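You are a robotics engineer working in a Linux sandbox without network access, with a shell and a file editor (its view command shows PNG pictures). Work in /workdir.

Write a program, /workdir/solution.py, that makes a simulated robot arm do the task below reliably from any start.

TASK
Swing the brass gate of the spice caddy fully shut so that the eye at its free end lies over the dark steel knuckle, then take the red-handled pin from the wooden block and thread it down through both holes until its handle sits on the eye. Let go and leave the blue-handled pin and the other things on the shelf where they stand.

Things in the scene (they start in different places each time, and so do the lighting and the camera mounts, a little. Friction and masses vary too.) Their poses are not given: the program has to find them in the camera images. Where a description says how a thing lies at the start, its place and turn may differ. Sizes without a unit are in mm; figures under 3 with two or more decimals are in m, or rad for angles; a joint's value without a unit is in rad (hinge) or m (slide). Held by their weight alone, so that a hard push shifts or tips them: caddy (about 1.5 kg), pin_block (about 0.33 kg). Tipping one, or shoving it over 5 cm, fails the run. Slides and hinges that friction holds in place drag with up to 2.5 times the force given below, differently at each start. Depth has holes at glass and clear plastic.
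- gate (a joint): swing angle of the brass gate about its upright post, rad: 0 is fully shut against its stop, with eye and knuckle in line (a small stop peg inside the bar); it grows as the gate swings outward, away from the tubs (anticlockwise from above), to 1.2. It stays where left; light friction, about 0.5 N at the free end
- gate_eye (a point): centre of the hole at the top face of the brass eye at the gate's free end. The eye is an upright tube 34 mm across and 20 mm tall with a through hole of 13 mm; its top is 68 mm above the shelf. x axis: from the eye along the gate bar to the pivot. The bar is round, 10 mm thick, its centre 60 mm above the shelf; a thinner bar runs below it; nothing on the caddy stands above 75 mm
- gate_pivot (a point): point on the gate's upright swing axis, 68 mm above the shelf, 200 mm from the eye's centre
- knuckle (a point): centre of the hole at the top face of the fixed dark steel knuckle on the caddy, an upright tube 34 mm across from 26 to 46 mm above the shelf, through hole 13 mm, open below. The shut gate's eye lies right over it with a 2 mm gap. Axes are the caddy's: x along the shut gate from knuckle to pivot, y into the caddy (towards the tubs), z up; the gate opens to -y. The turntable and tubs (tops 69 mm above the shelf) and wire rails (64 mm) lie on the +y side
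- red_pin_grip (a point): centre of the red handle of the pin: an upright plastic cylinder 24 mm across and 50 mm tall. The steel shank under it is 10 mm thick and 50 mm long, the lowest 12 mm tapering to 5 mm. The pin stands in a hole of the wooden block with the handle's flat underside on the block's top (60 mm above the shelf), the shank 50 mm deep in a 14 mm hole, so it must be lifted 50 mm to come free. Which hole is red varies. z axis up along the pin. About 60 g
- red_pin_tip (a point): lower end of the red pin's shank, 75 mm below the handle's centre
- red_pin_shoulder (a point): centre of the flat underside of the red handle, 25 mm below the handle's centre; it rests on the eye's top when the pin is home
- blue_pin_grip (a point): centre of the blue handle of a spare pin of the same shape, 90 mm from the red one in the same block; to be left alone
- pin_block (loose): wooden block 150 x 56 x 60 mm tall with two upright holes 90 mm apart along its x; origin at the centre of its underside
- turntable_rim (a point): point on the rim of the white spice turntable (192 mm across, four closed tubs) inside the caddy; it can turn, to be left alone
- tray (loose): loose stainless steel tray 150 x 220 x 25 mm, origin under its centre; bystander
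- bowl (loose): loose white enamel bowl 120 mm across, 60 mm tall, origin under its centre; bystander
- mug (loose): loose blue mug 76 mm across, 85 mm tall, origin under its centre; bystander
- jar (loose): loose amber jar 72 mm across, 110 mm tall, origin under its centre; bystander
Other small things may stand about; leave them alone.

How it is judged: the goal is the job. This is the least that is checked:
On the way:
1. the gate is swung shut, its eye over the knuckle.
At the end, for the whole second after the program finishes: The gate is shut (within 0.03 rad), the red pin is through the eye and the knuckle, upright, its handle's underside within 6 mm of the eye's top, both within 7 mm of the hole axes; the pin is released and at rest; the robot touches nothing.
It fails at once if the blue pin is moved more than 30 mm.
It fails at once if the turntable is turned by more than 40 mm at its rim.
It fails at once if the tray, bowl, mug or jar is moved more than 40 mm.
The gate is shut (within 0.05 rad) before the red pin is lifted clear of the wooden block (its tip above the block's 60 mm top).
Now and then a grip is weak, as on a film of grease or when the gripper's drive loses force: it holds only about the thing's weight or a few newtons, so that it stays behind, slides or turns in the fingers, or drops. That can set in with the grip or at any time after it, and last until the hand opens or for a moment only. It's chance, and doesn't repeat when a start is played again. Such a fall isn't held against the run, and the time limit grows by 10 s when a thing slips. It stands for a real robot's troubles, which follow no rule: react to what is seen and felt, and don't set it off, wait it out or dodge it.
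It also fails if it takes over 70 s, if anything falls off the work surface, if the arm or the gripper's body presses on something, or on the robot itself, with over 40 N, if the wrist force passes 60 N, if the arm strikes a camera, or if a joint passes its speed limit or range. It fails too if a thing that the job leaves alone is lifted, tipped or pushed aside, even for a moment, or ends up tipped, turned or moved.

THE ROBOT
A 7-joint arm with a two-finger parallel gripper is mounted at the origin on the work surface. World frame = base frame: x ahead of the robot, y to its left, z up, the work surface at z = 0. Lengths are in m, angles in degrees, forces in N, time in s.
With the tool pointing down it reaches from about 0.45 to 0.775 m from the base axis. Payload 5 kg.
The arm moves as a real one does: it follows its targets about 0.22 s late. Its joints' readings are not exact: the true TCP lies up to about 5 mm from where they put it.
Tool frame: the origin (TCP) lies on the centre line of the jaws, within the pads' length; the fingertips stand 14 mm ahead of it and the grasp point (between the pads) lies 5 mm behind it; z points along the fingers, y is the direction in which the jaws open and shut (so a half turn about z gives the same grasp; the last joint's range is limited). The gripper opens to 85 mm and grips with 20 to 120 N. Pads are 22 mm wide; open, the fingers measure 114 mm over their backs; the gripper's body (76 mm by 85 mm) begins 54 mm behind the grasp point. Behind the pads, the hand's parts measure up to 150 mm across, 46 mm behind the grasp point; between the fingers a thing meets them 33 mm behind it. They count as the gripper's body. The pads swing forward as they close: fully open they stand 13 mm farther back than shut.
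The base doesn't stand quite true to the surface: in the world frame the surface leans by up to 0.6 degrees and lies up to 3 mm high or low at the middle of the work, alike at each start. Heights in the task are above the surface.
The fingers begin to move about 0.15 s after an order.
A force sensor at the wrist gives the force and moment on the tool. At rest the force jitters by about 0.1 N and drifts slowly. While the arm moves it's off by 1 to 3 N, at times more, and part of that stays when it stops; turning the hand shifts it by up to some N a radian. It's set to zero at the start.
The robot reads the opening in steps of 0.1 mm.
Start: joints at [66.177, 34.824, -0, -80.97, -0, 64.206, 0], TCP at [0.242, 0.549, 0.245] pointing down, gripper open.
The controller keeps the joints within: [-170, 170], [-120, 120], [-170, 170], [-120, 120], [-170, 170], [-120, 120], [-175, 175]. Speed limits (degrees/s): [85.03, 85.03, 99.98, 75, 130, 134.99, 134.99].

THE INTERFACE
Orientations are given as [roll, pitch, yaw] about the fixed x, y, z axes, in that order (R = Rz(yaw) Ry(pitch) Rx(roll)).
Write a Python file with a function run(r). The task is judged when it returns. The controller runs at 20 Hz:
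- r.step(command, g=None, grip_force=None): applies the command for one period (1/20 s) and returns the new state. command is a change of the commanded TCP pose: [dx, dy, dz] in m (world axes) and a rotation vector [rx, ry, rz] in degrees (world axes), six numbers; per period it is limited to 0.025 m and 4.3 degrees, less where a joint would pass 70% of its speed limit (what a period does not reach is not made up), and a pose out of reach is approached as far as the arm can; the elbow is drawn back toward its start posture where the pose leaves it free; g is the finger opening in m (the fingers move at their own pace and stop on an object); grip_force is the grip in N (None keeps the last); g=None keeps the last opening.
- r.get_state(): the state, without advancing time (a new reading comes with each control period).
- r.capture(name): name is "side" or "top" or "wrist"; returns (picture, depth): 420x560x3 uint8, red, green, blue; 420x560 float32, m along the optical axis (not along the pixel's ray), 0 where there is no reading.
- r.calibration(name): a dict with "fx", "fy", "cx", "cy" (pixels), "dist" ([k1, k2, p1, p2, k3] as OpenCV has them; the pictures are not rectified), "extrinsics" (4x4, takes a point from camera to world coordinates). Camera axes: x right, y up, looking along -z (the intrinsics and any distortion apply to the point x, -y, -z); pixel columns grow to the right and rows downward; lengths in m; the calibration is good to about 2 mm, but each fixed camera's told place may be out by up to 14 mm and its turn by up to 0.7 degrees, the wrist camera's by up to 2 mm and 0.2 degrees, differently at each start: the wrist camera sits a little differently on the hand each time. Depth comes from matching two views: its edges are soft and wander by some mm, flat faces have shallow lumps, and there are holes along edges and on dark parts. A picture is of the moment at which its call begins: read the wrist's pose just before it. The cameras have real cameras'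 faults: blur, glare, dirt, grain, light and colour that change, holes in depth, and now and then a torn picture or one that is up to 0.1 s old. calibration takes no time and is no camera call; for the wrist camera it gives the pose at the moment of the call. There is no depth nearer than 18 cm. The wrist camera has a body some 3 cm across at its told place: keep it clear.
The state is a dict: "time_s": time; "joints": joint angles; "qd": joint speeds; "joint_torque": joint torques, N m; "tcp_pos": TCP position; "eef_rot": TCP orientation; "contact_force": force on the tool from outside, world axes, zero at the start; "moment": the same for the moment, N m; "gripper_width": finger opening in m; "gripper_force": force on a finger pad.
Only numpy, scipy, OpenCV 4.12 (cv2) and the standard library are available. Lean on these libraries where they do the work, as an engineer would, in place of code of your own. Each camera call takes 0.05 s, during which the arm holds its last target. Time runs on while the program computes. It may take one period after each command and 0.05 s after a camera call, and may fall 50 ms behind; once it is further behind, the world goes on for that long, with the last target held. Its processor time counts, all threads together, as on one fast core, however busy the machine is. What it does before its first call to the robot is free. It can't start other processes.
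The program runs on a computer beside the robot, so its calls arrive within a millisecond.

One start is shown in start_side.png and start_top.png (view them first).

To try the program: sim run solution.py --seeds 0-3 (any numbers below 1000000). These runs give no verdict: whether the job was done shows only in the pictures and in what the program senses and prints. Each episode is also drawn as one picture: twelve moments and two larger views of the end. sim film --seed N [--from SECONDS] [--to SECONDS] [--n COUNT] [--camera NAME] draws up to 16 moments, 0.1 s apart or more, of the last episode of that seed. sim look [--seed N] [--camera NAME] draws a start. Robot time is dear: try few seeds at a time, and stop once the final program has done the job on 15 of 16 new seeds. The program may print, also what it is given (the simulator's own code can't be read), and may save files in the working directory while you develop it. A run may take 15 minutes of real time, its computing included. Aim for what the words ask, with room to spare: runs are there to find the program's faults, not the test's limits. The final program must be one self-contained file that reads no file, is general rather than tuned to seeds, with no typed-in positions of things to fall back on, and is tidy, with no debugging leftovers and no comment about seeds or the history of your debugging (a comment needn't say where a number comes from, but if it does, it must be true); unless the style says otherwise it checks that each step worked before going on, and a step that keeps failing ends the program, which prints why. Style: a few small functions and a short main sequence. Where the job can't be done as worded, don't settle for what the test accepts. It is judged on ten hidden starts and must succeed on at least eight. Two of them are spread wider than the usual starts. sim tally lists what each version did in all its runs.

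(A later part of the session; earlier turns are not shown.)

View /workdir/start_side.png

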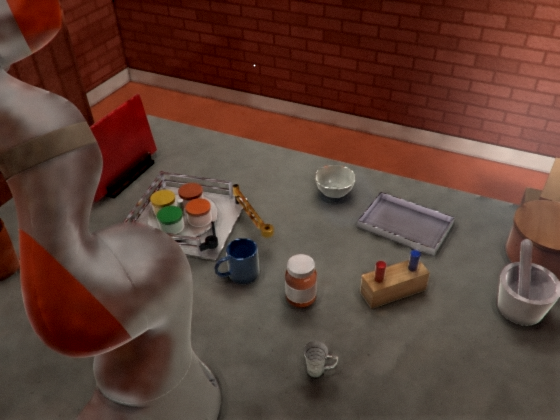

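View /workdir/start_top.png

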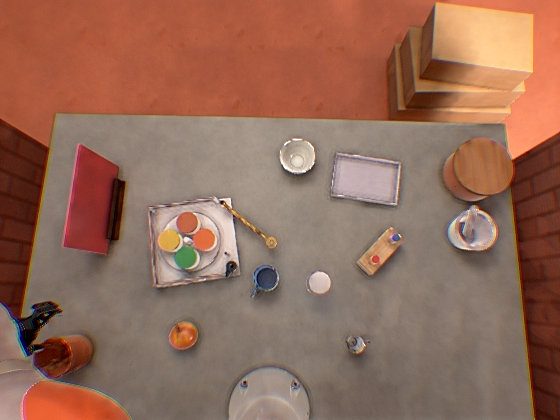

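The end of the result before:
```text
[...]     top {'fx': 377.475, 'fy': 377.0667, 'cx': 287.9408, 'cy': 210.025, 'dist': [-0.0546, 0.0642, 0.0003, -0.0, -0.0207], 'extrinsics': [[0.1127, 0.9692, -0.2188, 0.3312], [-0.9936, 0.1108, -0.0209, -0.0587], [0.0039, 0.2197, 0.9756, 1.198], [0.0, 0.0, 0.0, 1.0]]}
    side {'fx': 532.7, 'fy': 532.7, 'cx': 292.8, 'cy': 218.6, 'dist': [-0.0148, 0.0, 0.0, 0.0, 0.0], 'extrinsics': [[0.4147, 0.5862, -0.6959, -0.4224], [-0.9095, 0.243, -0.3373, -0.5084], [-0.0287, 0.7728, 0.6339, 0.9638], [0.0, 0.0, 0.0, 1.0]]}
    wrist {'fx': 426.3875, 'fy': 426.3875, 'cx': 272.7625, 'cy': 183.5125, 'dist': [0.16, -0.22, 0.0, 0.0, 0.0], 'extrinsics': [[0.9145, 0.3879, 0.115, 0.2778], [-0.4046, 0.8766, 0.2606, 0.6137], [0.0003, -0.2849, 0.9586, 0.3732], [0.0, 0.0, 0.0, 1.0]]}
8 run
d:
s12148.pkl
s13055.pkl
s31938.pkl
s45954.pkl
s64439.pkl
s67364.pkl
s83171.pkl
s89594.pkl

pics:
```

```bash
cd /workdir; i=0; for k in 89594 83171 31938 13055 67364 64439 45954 12148; do mv d/s$k.pkl d/start$i.pkl; i=$((i+1)); done
cat > v.py <<'E'
import pickle,numpy as np,cv2
T=[];D=[]
for i in range(8):
    o=pickle.load(open(f'd/start{i}.pkl','rb'))
    im,d,c=o['top']
    T.append(cv2.resize(im[100:380,100:460,::-1],None,fx=1.5,fy=1.5,interpolation=cv2.INTER_CUBIC))
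T.append(T[0]*0)
cv2.imwrite('pics/a.png',np.vstack([np.hstack(T[i:i+3]) for i in (0,3,6)]))
E
python3 v.py
```

View /workdir/pics/a.png

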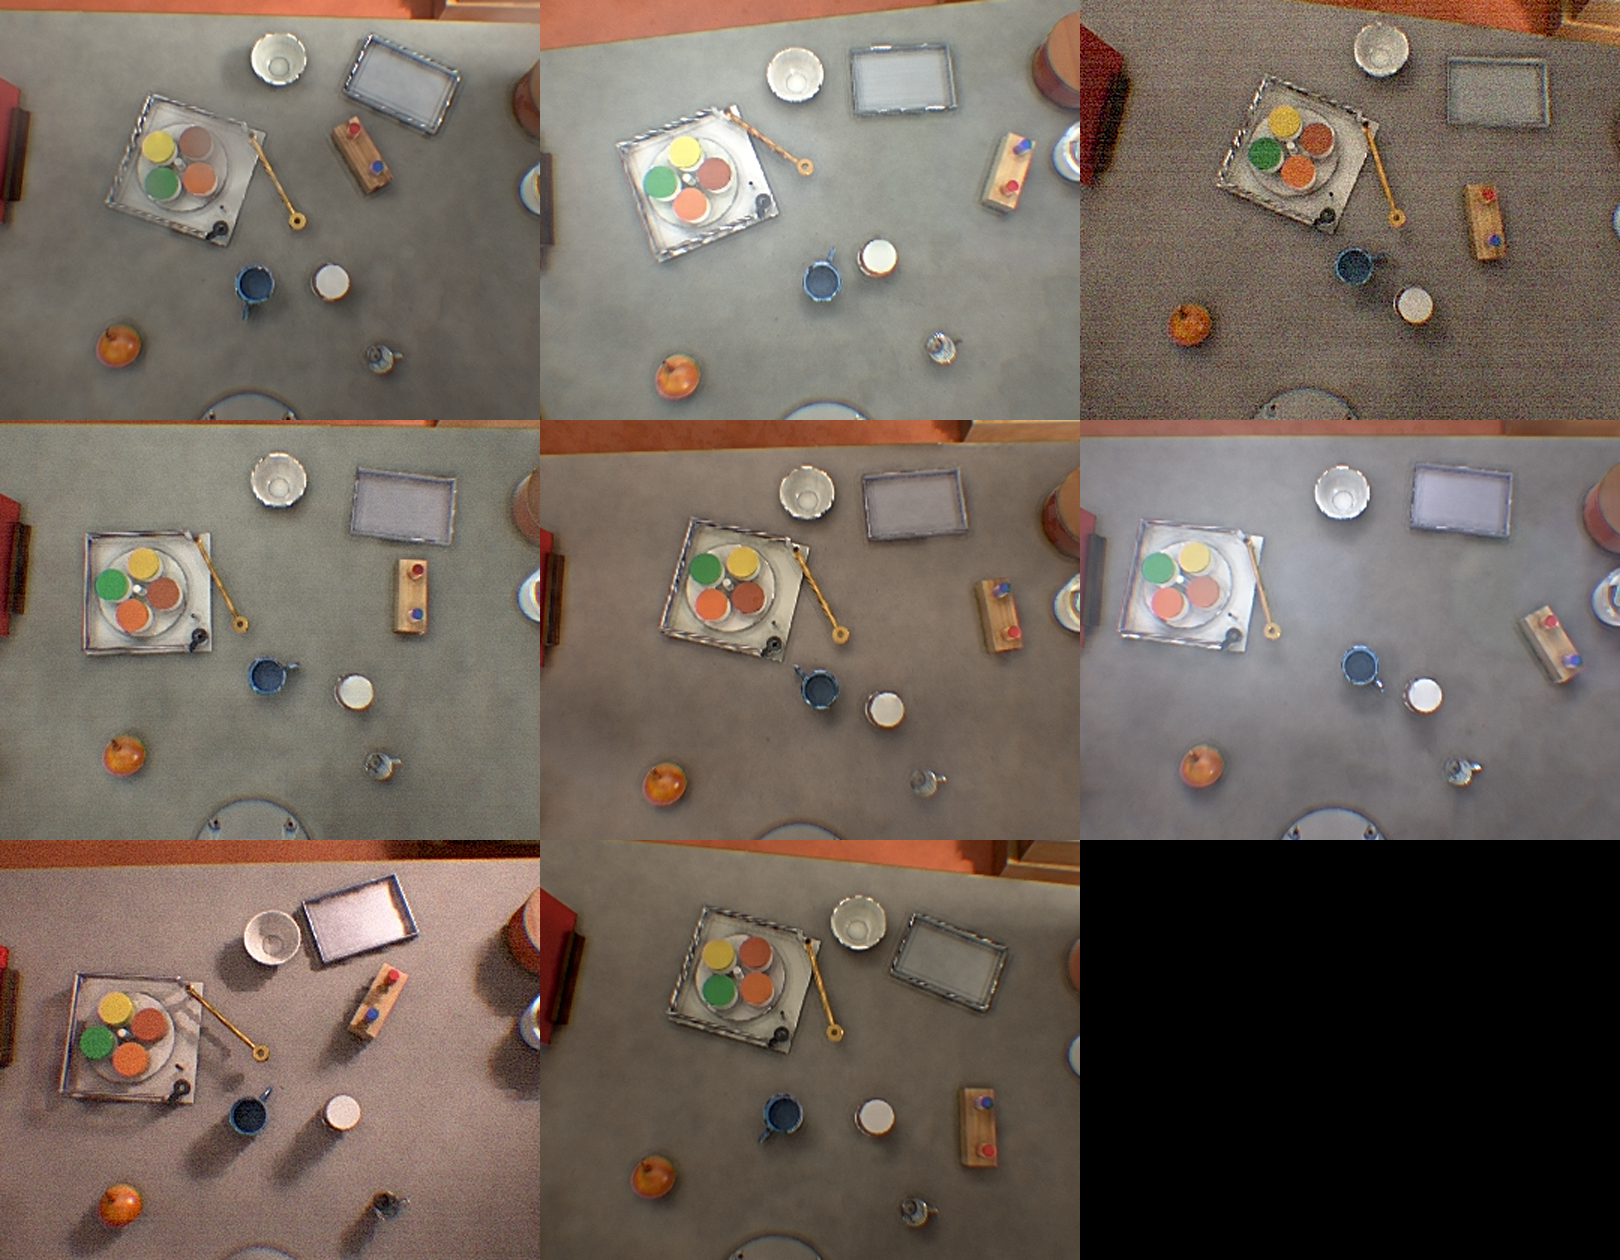

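```bash
cd /workdir; cat > lib.py <<'E'
import pickle,numpy as np,cv2
def K(c): return np.array([[c['fx'],0,c['cx']],[0,c['fy'],c['cy']],[0,0,1.]])
def cloud(d,c):
    v,u=np.indices(d.shape)
    n=cv2.undistortPoints(np.stack([u,v],-1).reshape(-1,1,2).astype(np.float32),K(c),np.array(c['dist'])).reshape(*d.shape,2)
    p=np.dstack([n[...,0]*d,-n[...,1]*d,-d]);E=np.array(c['extrinsics'])
    P=p@E[:3,:3].T+E[:3,3];P[d==0]=np.nan
    return P
def proj(P,c):
    E=np.array(c['extrinsics']);q=(P.reshape(-1,3)-E[:3,3])@E[:3,:3]*[1,-1,-1]
    x=q[:,0]/q[:,2];y=q[:,1]/q[:,2];k1,k2,p1,p2,k3=c['dist'];r=x*x+y*y;f=1+r*(k1+r*(k2+r*k3))
    return np.stack([c['fx']*(x*f+2*p1*x*y+p2*(r+2*x*x))+c['cx'],c['fy']*(y*f+p1*(r+2*y*y)+2*p2*x*y)+c['cy']],-1).reshape(*P.shape[:-1],2)
def ortho(im,c,ctr,half,res):
    a=np.arange(half,-half,-res);X,Y=np.meshgrid(ctr[0]+a,ctr[1]+a,indexing='ij')
    m=proj(np.dstack([X,Y,X*0+ctr[2]]),c).astype(np.float32)
    return cv2.remap(im,m,None,cv2.INTER_CUBIC)
def hz(P,lo=-.01,hi=.13):
    z=P[...,2];o=cv2.applyColorMap(np.uint8(np.clip((np.nan_to_num(z)-lo)/(hi-lo),0,1)*255),cv2.COLORMAP_TURBO);o[np.isnan(z)]=0;return o
E
cat > v.py <<'E'
from lib import *
T=[]
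for i in (0,2,5):
    o=pickle.load(open(f'd/start{i}.pkl','rb'))
    im,d,c=o['top'];P=cloud(d,c)
    f=lambda a:cv2.resize(a[130:330,110:450],None,fx=2.5,fy=2.5,interpolation=cv2.INTER_NEAREST)
    T.append(np.hstack([f(im[...,::-1]),f(hz(P))]))
    print(P[247,298],P[253,246],P[186,266],P[186,336])
cv2.imwrite('pics/a.png',np.vstack(T))
im,d,c=o['wrist'];cv2.imwrite('pics/b.png',np.hstack([im[...,::-1],hz(cloud(d,c))]))
E
python3 v.py
```

View /workdir/pics/a.png

View /workdir/pics/b.png

```text
[ 0.4753163  -0.08647166  0.01926039] [0.45303282 0.07659263 0.02491847] [6.77803911e-01 2.15719822e-02 1.44134872e-05] [ 0.65226415 -0.19653439  0.1109543 ]
[ 0.47981621 -0.0718148   0.01367566] [0.43725165 0.08686222 0.01225756] [0.6437901  0.0521678  0.07973853] [ 0.69442234 -0.16568813  0.01276229]
[ 0.46605842 -0.0942756  -0.00804072] [ 0.44858574  0.07446491 -0.00839049] [ 0.67312997  0.00964116 -0.01430341] [ 0.6679378  -0.22462655 -0.00441537]
```

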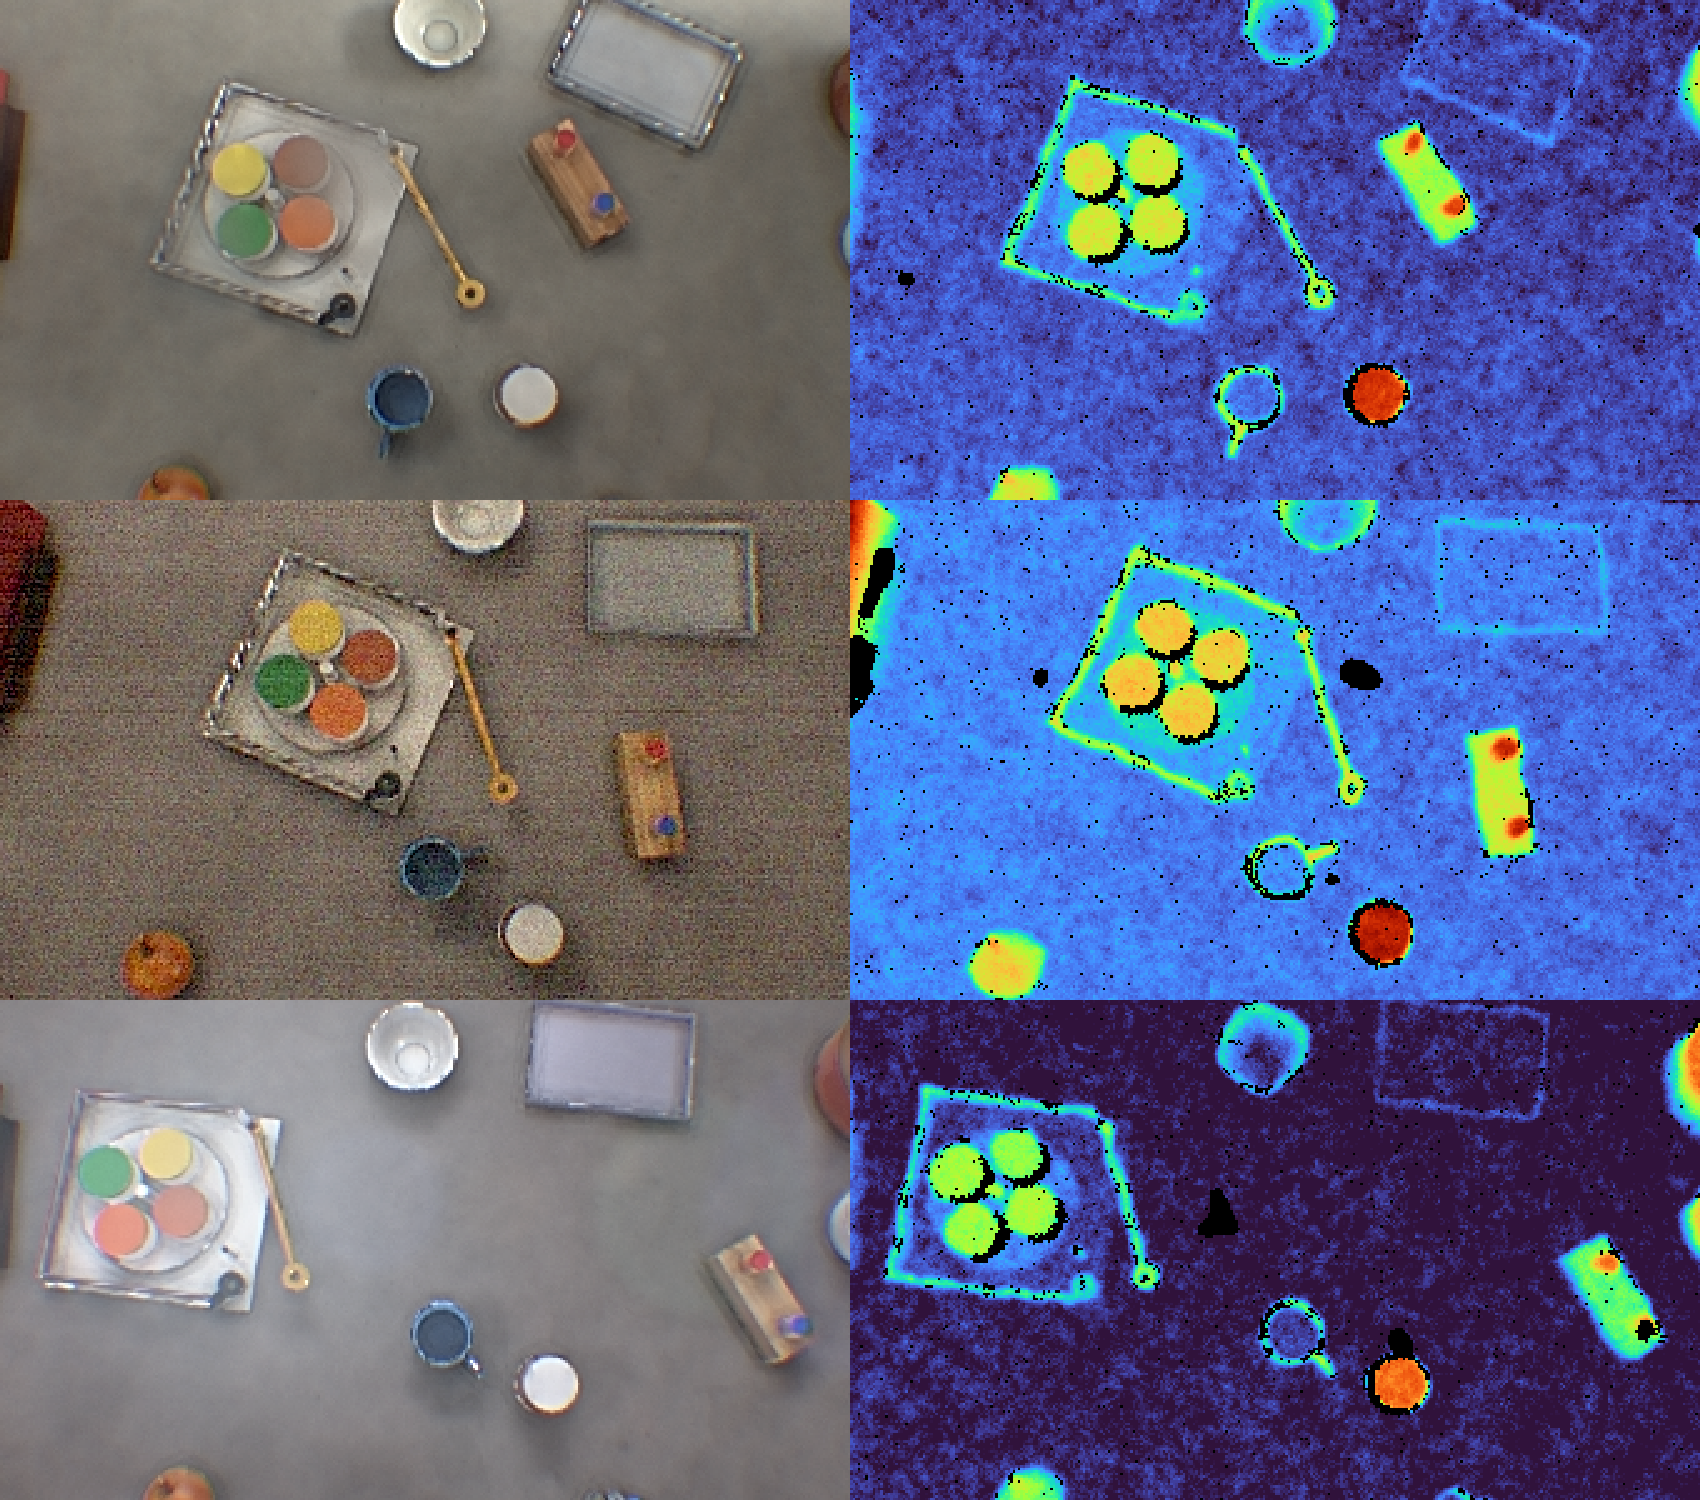

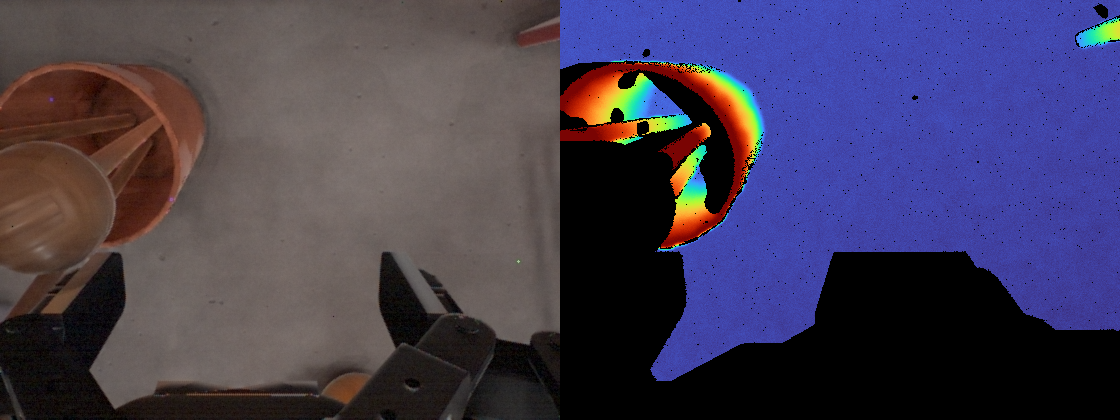

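```bash
cd /workdir; cat > base.py <<'E'
import cv2
import numpy as np
from scipy import ndimage
from scipy.optimize import least_squares, minimize
from scipy.spatial.transform import Rotation as Rot

cv2.setNumThreads(1)
GATE_LEN, EYE_TOP, KNUCKLE_TOP, BAR_Z = 0.200, 0.068, 0.046, 0.060
TUBE_R, HOLE_R, BAR_R = 0.017, 0.0065, 0.005
HANDLE_R, HANDLE_LEN, SHANK_LEN, BLOCK_TOP = 0.012, 0.050, 0.050, 0.060
DT = 0.05
UP = np.array([0.0, 0.0, 1.0])

def heading(a):
    return np.array([np.cos(a), np.sin(a), 0.0])

def bearing(v):
    return np.arctan2(v[1], v[0])

class View:
    def __init__(self, r, name, frames=3):
        cal = r.calibration(name)
        shots = [r.capture(name) for _ in range(frames)]
        self.K = np.array([[cal["fx"], 0, cal["cx"]], [0, cal["fy"], cal["cy"]], [0, 0, 1]])
        self.dist = np.array(cal["dist"], float)
        pose = np.array(cal["extrinsics"])
        self.R, self.origin = pose[:3, :3] * [1, -1, -1], pose[:3, 3]
        maps = cv2.initUndistortRectifyMap(self.K, self.dist, None, self.K, shots[0][1].shape[::-1], cv2.CV_32FC1)
        rgb, depth = (np.sort(np.float32(s), axis=0)[frames // 2] for s in zip(*shots))
        self.rgb = cv2.remap(rgb, *maps, cv2.INTER_LINEAR)
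        depth = cv2.remap(depth, *maps, cv2.INTER_NEAREST)
        depth[depth == 0] = np.nan
        v, u = np.indices(depth.shape)
        self.points = np.dstack([u * depth, v * depth, depth]) @ (self.R @ np.linalg.inv(self.K)).T + self.origin
        p = self.points[::5, ::5].reshape(-1, 3)
        self.plane = np.zeros(3)
        for band in (0.04, 0.015, 0.008, 0.004, 0.003):
            A = np.c_[p[:, :2], np.ones(len(p))]
            ok = np.abs(p[:, 2] - A @ self.plane) < band
            self.plane = np.linalg.lstsq(A[ok], p[ok, 2], rcond=None)[0]
        self.height = np.float32(self.points[..., 2] - self.floor(self.points))

    def floor(self, p):
        return p[..., :2] @ self.plane[:2] + self.plane[2]

    def pixels(self, p):
        q = (p - self.origin) @ self.R @ self.K.T
        return np.float32(q[..., :2] / q[..., 2:])

    def sample(self, image, p):
        return cv2.remap(image, self.pixels(p), None, cv2.INTER_LINEAR)

    def grid(self, centre, half, cell, height):
        a = np.arange(-half, half + cell / 2, cell)
        p = np.dstack(np.meshgrid(centre[0] + a, centre[1] + a, [0.0]))
        p[..., 2] = self.floor(p) + height
        return p

def find_gate(top):
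    red, green, blue = cv2.split(top.rgb)
    brass = (np.minimum(red, 1.3 * green) - blue) / (red + green + blue + 30)
    brass = np.clip((brass - np.median(brass[np.abs(top.height) < 0.01])) / 0.12, 0, 1)
    raised = np.float32(~(np.abs(top.height - BAR_Z) > 0.03))
    cell = 0.003
    grid = top.grid([0.6, 0], 0.48, cell, BAR_Z + BAR_R)
    seen = top.sample(brass * cv2.dilate(raised, None), grid)
    y, x = np.mgrid[-72:73, -72:73] * cell
    best = (-1,)
    for a in np.radians(np.arange(0, 360, 2)):
        along = np.clip(x * np.cos(a) + y * np.sin(a), 0, GATE_LEN - 0.01)
        gap = np.minimum(np.hypot(x - along * np.cos(a), y - along * np.sin(a)) - BAR_R, np.hypot(x, y) - TUBE_R)
        body, halo = gap < 0, (gap > 0.004) & (gap < 0.016)
        _, score, _, (j, i) = cv2.minMaxLoc(cv2.filter2D(seen, -1, body / body.sum() - halo / halo.sum()))
        if score > best[0]:
            best = score, grid[i, j], a
    score, eye, a = best
    pivot = eye + GATE_LEN * heading(a)
    grid = top.grid(pivot, 0.25, cell, KNUCKLE_TOP)
    grey = np.log(top.sample(top.rgb.max(axis=2), grid) + 10)
    dark = cv2.GaussianBlur(grey, None, 10) - cv2.GaussianBlur(grey, None, 3)
    dark *= cv2.GaussianBlur(top.sample(np.float32(~(np.abs(top.height - 0.04) > 0.02)), grid), None, 3)
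    d = pivot - grid
    swing = (a - np.arctan2(d[..., 1], d[..., 0])) % (2 * np.pi)
    dark[(np.abs(np.hypot(d[..., 0], d[..., 1]) - GATE_LEN) > 0.012) | (swing > 1.3)] = -1
    return eye, pivot, grid[np.unravel_index(dark.argmax(), dark.shape)], score, dark.max()

def redness(rgb):
    red, green, blue = cv2.split(rgb)
    return (red - green - np.abs(green - blue)) / (red + green + blue + 30)

def find_pin(top):
    grid = top.grid([0.6, 0], 0.55, 0.003, BLOCK_TOP + HANDLE_LEN)
    m = redness(top.rgb).clip(0, 0.2) * ~(np.abs(top.height - 0.105) > 0.025)
    m = top.sample(m, grid)
    s = cv2.GaussianBlur(m, None, 2) - 2*cv2.GaussianBlur(m, None, 8)
    k = np.unravel_index(s.argmax(), s.shape); a=s[k]
    s[np.linalg.norm(grid-grid[k],axis=2)<.03]=0
    return grid[k], a, s.max()
E
cat > v.py <<'E'
from base import *
import pickle,time
class F:
    def __init__(s,o): s.o=o
    def calibration(s,n): return s.o[n][2]
    def capture(s,n): return s.o[n][:2]
T=[]
np.set_printoptions(precision=3,suppress=True)
for i in range(8):
    t=time.process_time()
    v=View(F(pickle.load(open(f'd/start{i}.pkl','rb'))),'top');t1=time.process_time()
    g=find_gate(v);p=find_pin(v);print(i,*g,*p,t1-t,time.process_time()-t)
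    im=np.uint8(v.rgb[...,::-1]).copy()
    for q in (*g[:3],p[0]): cv2.circle(im,tuple(np.int32(v.pixels(q).round()).tolist()),8,(0,255,0))
    T.append(cv2.resize(im[100:380,100:460],None,fx=1.3,fy=1.3))
T.append(T[0]*0)
cv2.imwrite('pics/a.png',np.vstack([np.hstack(T[i:i+3]) for i in (0,3,6)]))
E
python3 v.py
```

View /workdir/pics/a.png

```text
0 [ 0.471 -0.087  0.067] [0.644 0.013 0.067] [0.451 0.075 0.048] 0.8675305843353271 0.4299657 [ 0.653 -0.193  0.11 ] 0.11209859 0.045803387 0.10115821599999997 1.121528311
1 [ 0.582 -0.015  0.06 ] [0.716 0.134 0.06 ] [0.52  0.079 0.042] 0.7830668091773987 0.19060548 [ 0.485 -0.412  0.1  ] 0.115341544 0.07396538 0.084927333 1.0568312389999996
2 [ 0.489 -0.105  0.075] [ 0.669 -0.017  0.075] [0.47  0.03  0.057] 0.9186784029006958 0.41719764 [ 0.551 -0.274  0.119] 0.11884199 0.067094274 0.06030615000000017 1.005129326
3 [0.48  0.024 0.07 ] [0.657 0.118 0.07 ] [0.452 0.108 0.05 ] 0.9188317060470581 0.4648847 [ 0.59  -0.334  0.116] 0.11307149 0.05096337 0.0676382990000004 1.0122211840000004
4 [ 0.492 -0.093  0.048] [ 0.672 -0.005  0.048] [0.479 0.045 0.03 ] 0.919917643070221 0.44550812 [ 0.479 -0.433  0.091] 0.112701885 0.075042084 0.08288939499999959 1.0103060089999998
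5 [0.483 0.123 0.056] [0.675 0.178 0.056] [0.476 0.207 0.038] 0.5781285762786865 0.16931485 [ 0.491 -0.436  0.099] 0.11357725 0.038349606 0.06266132000000013 1.0179430289999996
6 [ 0.501 -0.018  0.062] [0.635 0.131 0.062] [0.424 0.148 0.043] 0.8608608245849609 0.36750045 [ 0.644 -0.283  0.108] 0.11292584 0.05947651 0.05966691099999988 1.0662599220000004
7 [ 0.534 -0.063  0.065] [0.719 0.012 0.065] [0.514 0.047 0.046] 0.912488579750061 0.48025087 [ 0.332 -0.376  0.108] 0.11983393 0.08511595 0.07215979599999933 1.1082918779999993
```

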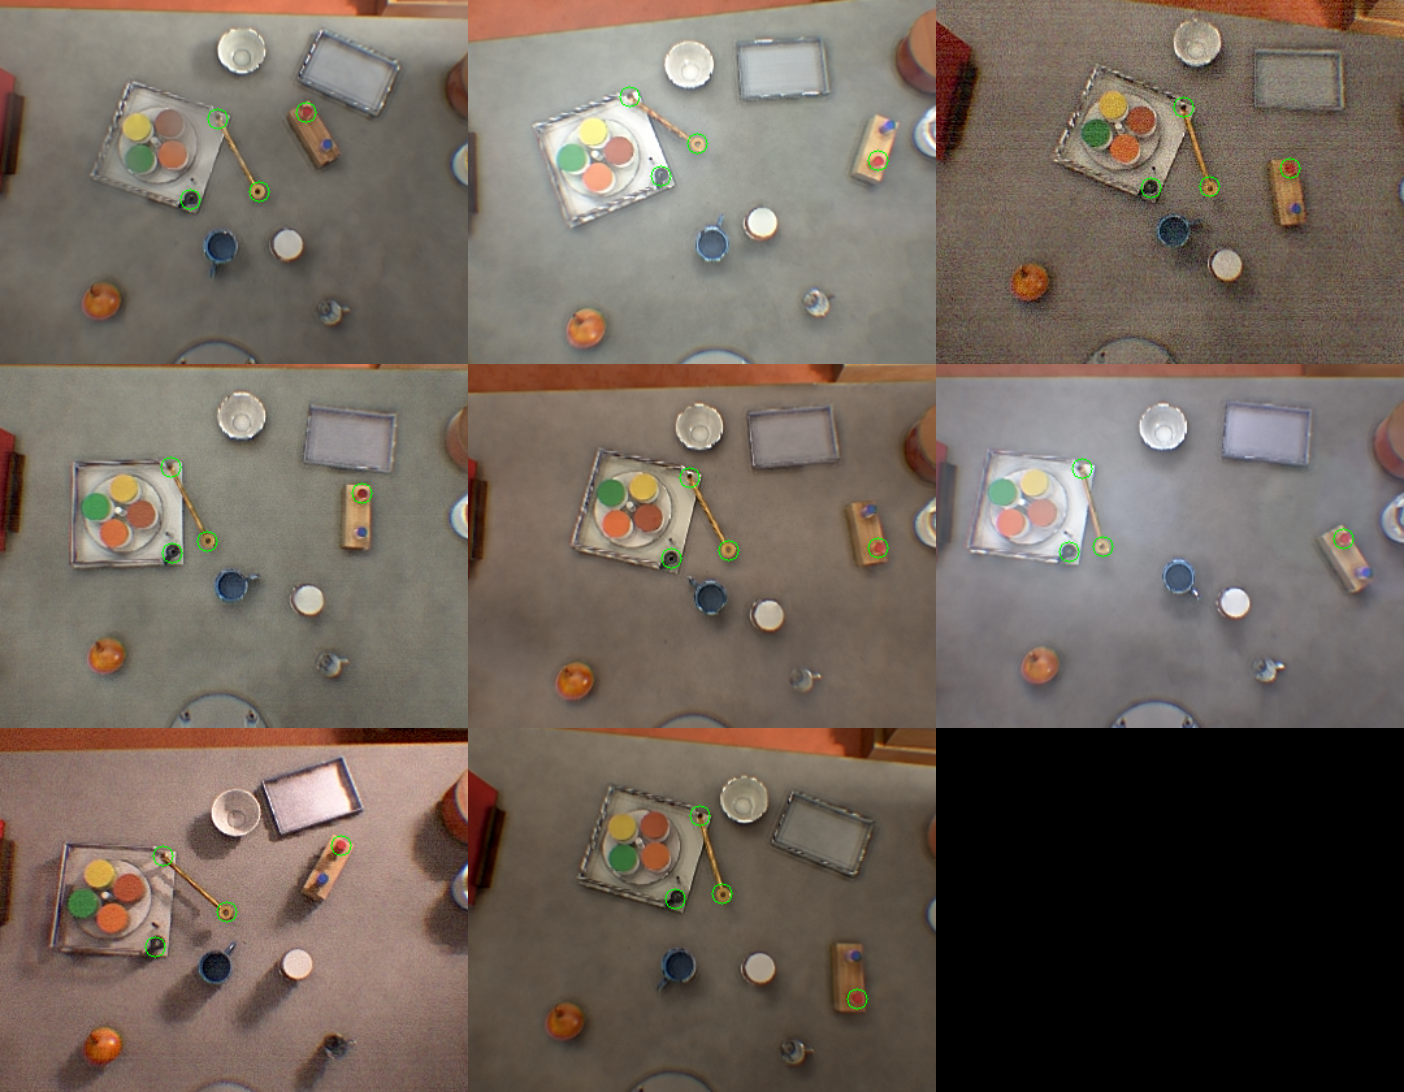

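```bash
cd /workdir; cat > arm.py <<'E'

def down(yaw):
    return Rot.from_euler("xyz", [np.pi, 0, yaw])

class Arm:
    def __init__(self, r):
        self.r, self.state = r, r.get_state()
        self.target, self.target_rot = self.pos, self.rot
    pos = property(lambda self: np.array(self.state["tcp_pos"]))
    rot = property(lambda self: Rot.from_euler("xyz", self.state["eef_rot"], degrees=True))
    force = property(lambda self: np.array(self.state["contact_force"]))
    def step(self, pos, rot=None, **grip):
        rot = self.target_rot if rot is None else rot
        turn = (rot * self.target_rot.inv()).as_rotvec(degrees=True)
        self.state = self.r.step(np.r_[pos - self.target, turn], **grip)
        self.target, self.target_rot = np.array(pos), rot
    def wait(self, seconds, **grip):
        for _ in range(round(seconds / DT)):
            self.step(self.target, **grip)
    def move(self, pos, rot=None, speed=0.25):
        p0, r0 = self.target, self.target_rot
        turn = np.zeros(3) if rot is None else (rot * r0.inv()).as_rotvec()
        n = int(max(np.linalg.norm(pos - p0) / speed, np.linalg.norm(turn) / 0.8, 0.4) / DT) + 1
        for s in (1 - np.cos(np.linspace(0, np.pi, n + 1)[1:])) / 2:
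            self.step(p0 + s * (pos - p0), Rot.from_rotvec(s * turn) * r0)
E
cat > t.py <<'E'
import pickle
def run(r):
    np.set_printoptions(precision=2,suppress=True,linewidth=150)
    top=View(r,'top',5); eye,piv,kn,*_=find_gate(top); pin=find_pin(top)[0]
    key=int(abs(np.array(r.calibration('top')['extrinsics'])[0,3])*1e7)%100000
    a=Arm(r); L=[]
    def snap():
        e=[]
        for _ in range(4): a.wait(.2); e.append((a.pos-a.target)*1e3)
        print(*e,a.force,a.state['joints'])
        L.append((r.calibration('wrist'),[r.capture('wrist') for _ in range(3)],a.state))
    a.move(a.pos+[0.04,0,0.06])
    yaw=bearing(piv-(eye+kn)/2)
    c=(eye+kn)/2-0.03*heading(yaw);c[2]=.19
    a.move(c+.08*UP,down(yaw));a.move(c);snap()
    c=eye-.04*heading(yaw);c[2]=.15;a.move(c);snap()
    c=eye.copy();c[2]=.15;a.move(c);snap()
    a.move(c,down(yaw+1.57));snap()
    a.move(c,down(yaw));a.move(c,down(yaw-1.57));snap()
    a.move(c+.05*UP)
    yaw=bearing(pin);c=pin-.04*heading(yaw);c[2]=.19;a.move(c,down(yaw));snap()
    c=pin.copy();c[2]=.18;a.move(c);snap()
    a.wait(1,g=0.024);snap()
    a.wait(.5,g=0.0);snap()
    pickle.dump(L,open(f'/workdir/d/w{key}.pkl','wb'))
E
cat base.py arm.py t.py > p.py; sim run p.py --seeds 1-2
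cat > v.py <<'E'
from base import *
from lib import hz
import pickle,sys
class F:
    def __init__(s,o): s.o=o;s.i=-1
    def calibration(s,n): return s.o[0]
    def capture(s,n): s.i+=1;return s.o[1][s.i]
rows=[]
for k in (83171,31938):
    L=pickle.load(open(f'd/w{k}.pkl','rb'));V=[View(F(o),'wrist') for o in L]
    for v,o in zip(V,L): print(v.plane.round(4),v.floor(o[2]['tcp_pos']).round(4))
    rows.append(np.hstack([np.uint8(V[i].rgb[...,::-1]) for i in (0,2,7)]))
    rows.append(np.hstack([hz(V[i].points) for i in (0,2,7)]))
cv2.imwrite('pics/a.png',np.vstack(rows))
E
python3 v.py
```

View /workdir/pics/a.png

```text
seed 1: ran (25.29 s, 1.04 s of it while the program computed)
  peaks (forces smoothed over 0.04 s; joint_speed as a share of its limit): {'wrist_N': 2.0, 'joint_speed': 0.49}
  printed:
    [0.12 0.04 6.76] [-0.01 -0.    1.04] [-0.   -0.    0.15] [-0.   -0.    0.02] [-0.1   0.03  0.49] [  8.44  30.48  -8.89 -98.     5.72  51.95 -34.46]
    [-1.86  4.42  3.43] [-0.31  0.69  0.53] [-0.05  0.1   0.08] [-0.01  0.01  0.01] [-0.54  0.09 -0.14] [  0.36  36.34  -5.68 -94.98   4.46  48.91 -38.85]
    [-2.86 -1.79 -0.02] [-0.46 -0.29 -0.01] [-0.07 -0.04 -0.01] [-0.01 -0.01 -0.  ] [-0.19 -0.09  0.2 ] [  0.92  39.73  -3.49 -88.6    2.84  51.76 -35.21]
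    [-0.   -0.01 -0.01] [-0.01 -0.   -0.01] [-0.01  0.   -0.01] [-0.01  0.   -0.01] [0.76 1.   0.02] [  -8.96   40.15   10.93  -88.6    -8.91   52.11 -116.71]
    [-0.01  0.01 -0.02] [-0.02 -0.   -0.03] [-0.02 -0.01 -0.02] [-0.02 -0.01 -0.02] [-1.24  0.69 -0.16] [  9.54  40.7  -16.16 -88.6   13.21  52.59  47.3 ]
    [1.34 3.6  0.08] [0.2  0.56 0.01] [ 0.03  0.08 -0.  ] [ 0.    0.01 -0.  ] [-1.09  0.36 -0.04] [-36.7   38.21  -5.47 -84.44   4.01  57.55  -2.81]
    [-2.57  2.2   0.84] [-0.42  0.35  0.12] [-0.06  0.05  0.02] [-0.01  0.01  0.  ] [-1.29  0.22 -0.05] [-38.33  43.59  -3.3  -76.29   2.62  60.2   -1.68]
    [-0. -0. -0.] [-0.  0. -0.] [-0.  0. -0.] [-0. -0. -0.] [-1.3   0.49 -0.35] [-39.34  43.56  -1.65 -76.28   1.31  60.17  -0.84]
    [-0. -0. -0.] [ 0. -0.  0.] [-0. -0. -0.] [-0.  0. -0.] [-1.22  0.45  0.07] [-39.74  43.56  -1.   -76.28   0.79  60.17  -0.51]
seed 2: ran (25.07 s, 0.97 s of it while the program computed)
  peaks (forces smoothed over 0.04 s; joint_speed as a share of its limit): {'wrist_N': 2.04, 'joint_speed': 0.55}
  printed:
    [0.15 0.13 6.8 ] [0.01 0.01 1.05] [-0.   -0.    0.15] [-0.    0.    0.02] [-0.41 -0.26  0.12] [   9.61   23.03  -17.97 -111.04    9.44   47.33  -19.61]
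    [0.34 5.79 3.44] [0.04 0.9  0.53] [0.   0.14 0.08] [-0.    0.02  0.01] [-0.23 -0.23 -0.11] [  -1.93   27.98  -14.59 -110.86   10.1    42.38  -28.56]
    [-3.36 -0.4  -0.  ] [-0.54 -0.06 -0.01] [-0.08 -0.01 -0.01] [-0.02 -0.   -0.01] [-0.28 -0.38 -0.07] [  -4.13   31.36  -10.36 -104.39    7.62   44.92  -24.6 ]
    [ 0.01 -0.01 -0.  ] [-0. -0. -0.] [-0.    0.   -0.01] [-0.    0.   -0.01] [ 0.05 -0.15 -0.03] [ -19.09   31.26    8.87 -104.39   -6.52   44.84 -102.99]
    [-0.01  0.01 -0.02] [-0.01  0.   -0.02] [-0.02 -0.   -0.02] [-0.01 -0.   -0.02] [-0.72  0.11  0.47] [   2.3    32.24  -18.73 -104.39   13.87   45.61   60.27]
    [-0.42  2.21  0.12] [-0.07  0.34  0.01] [-0.01  0.05  0.  ] [ 0.    0.01 -0.  ] [-0.39 -0.01  0.01] [-25.95  35.7   -0.71 -88.64   0.5   55.66  -0.36]
    [-3.04  1.51  0.84] [-0.49  0.24  0.12] [-0.07  0.03  0.02] [-0.01  0.01  0.  ] [-0.56 -0.24 -0.03] [-26.16  41.04  -0.43 -80.86   0.33  58.1   -0.22]
    [-0. -0. -0.] [ 0. -0.  0.] [ 0.  0. -0.] [ 0. -0. -0.] [-0.38 -0.32 -0.32] [-26.3   41.04  -0.22 -80.86   0.17  58.1   -0.11]
    [-0.  0. -0.] [0. 0. 0.] [ 0.  0. -0.] [ 0.  0. -0.] [-0.35 -0.31 -0.18] [-26.36  41.04  -0.13 -80.86   0.1   58.1   -0.07]
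seed 1 drawn, picture: /workdir/pics/film_10_1.png
seed 2 drawn, picture: /workdir/pics/film_10_2.png
2 run
[ 0.      0.0038 -0.0012] -0.0011
[ 0.0002  0.004  -0.0014] -0.0014
[ 0.0001  0.0047 -0.0014] -0.0014
[ 0.0011  0.0043 -0.0018] -0.0012
[ 0.0002  0.0047 -0.0017] -0.0016
[-0.0001  0.0008 -0.0016] -0.002
[ 0.0001  0.001  -0.0017] -0.0021
[ 0.0003  0.0008 -0.0019] -0.002
[ 0.0003  0.001  -0.0018] -0.002
[ 0.0011  0.0009 -0.0033] -0.0028
[ 0.0009  0.0006 -0.0034] -0.0031
[ 0.0008  0.0012 -0.0034] -0.0031
[ 0.0027  0.0038 -0.0038] -0.0029
[-0.0018  0.0021 -0.0021] -0.0032
[-0.     -0.0004 -0.0035] -0.0034
[ 0.0004 -0.0005 -0.0039] -0.0036
[ 0.0002 -0.0004 -0.0038] -0.0036
[ 0.0002 -0.0005 -0.0038] -0.0036
```

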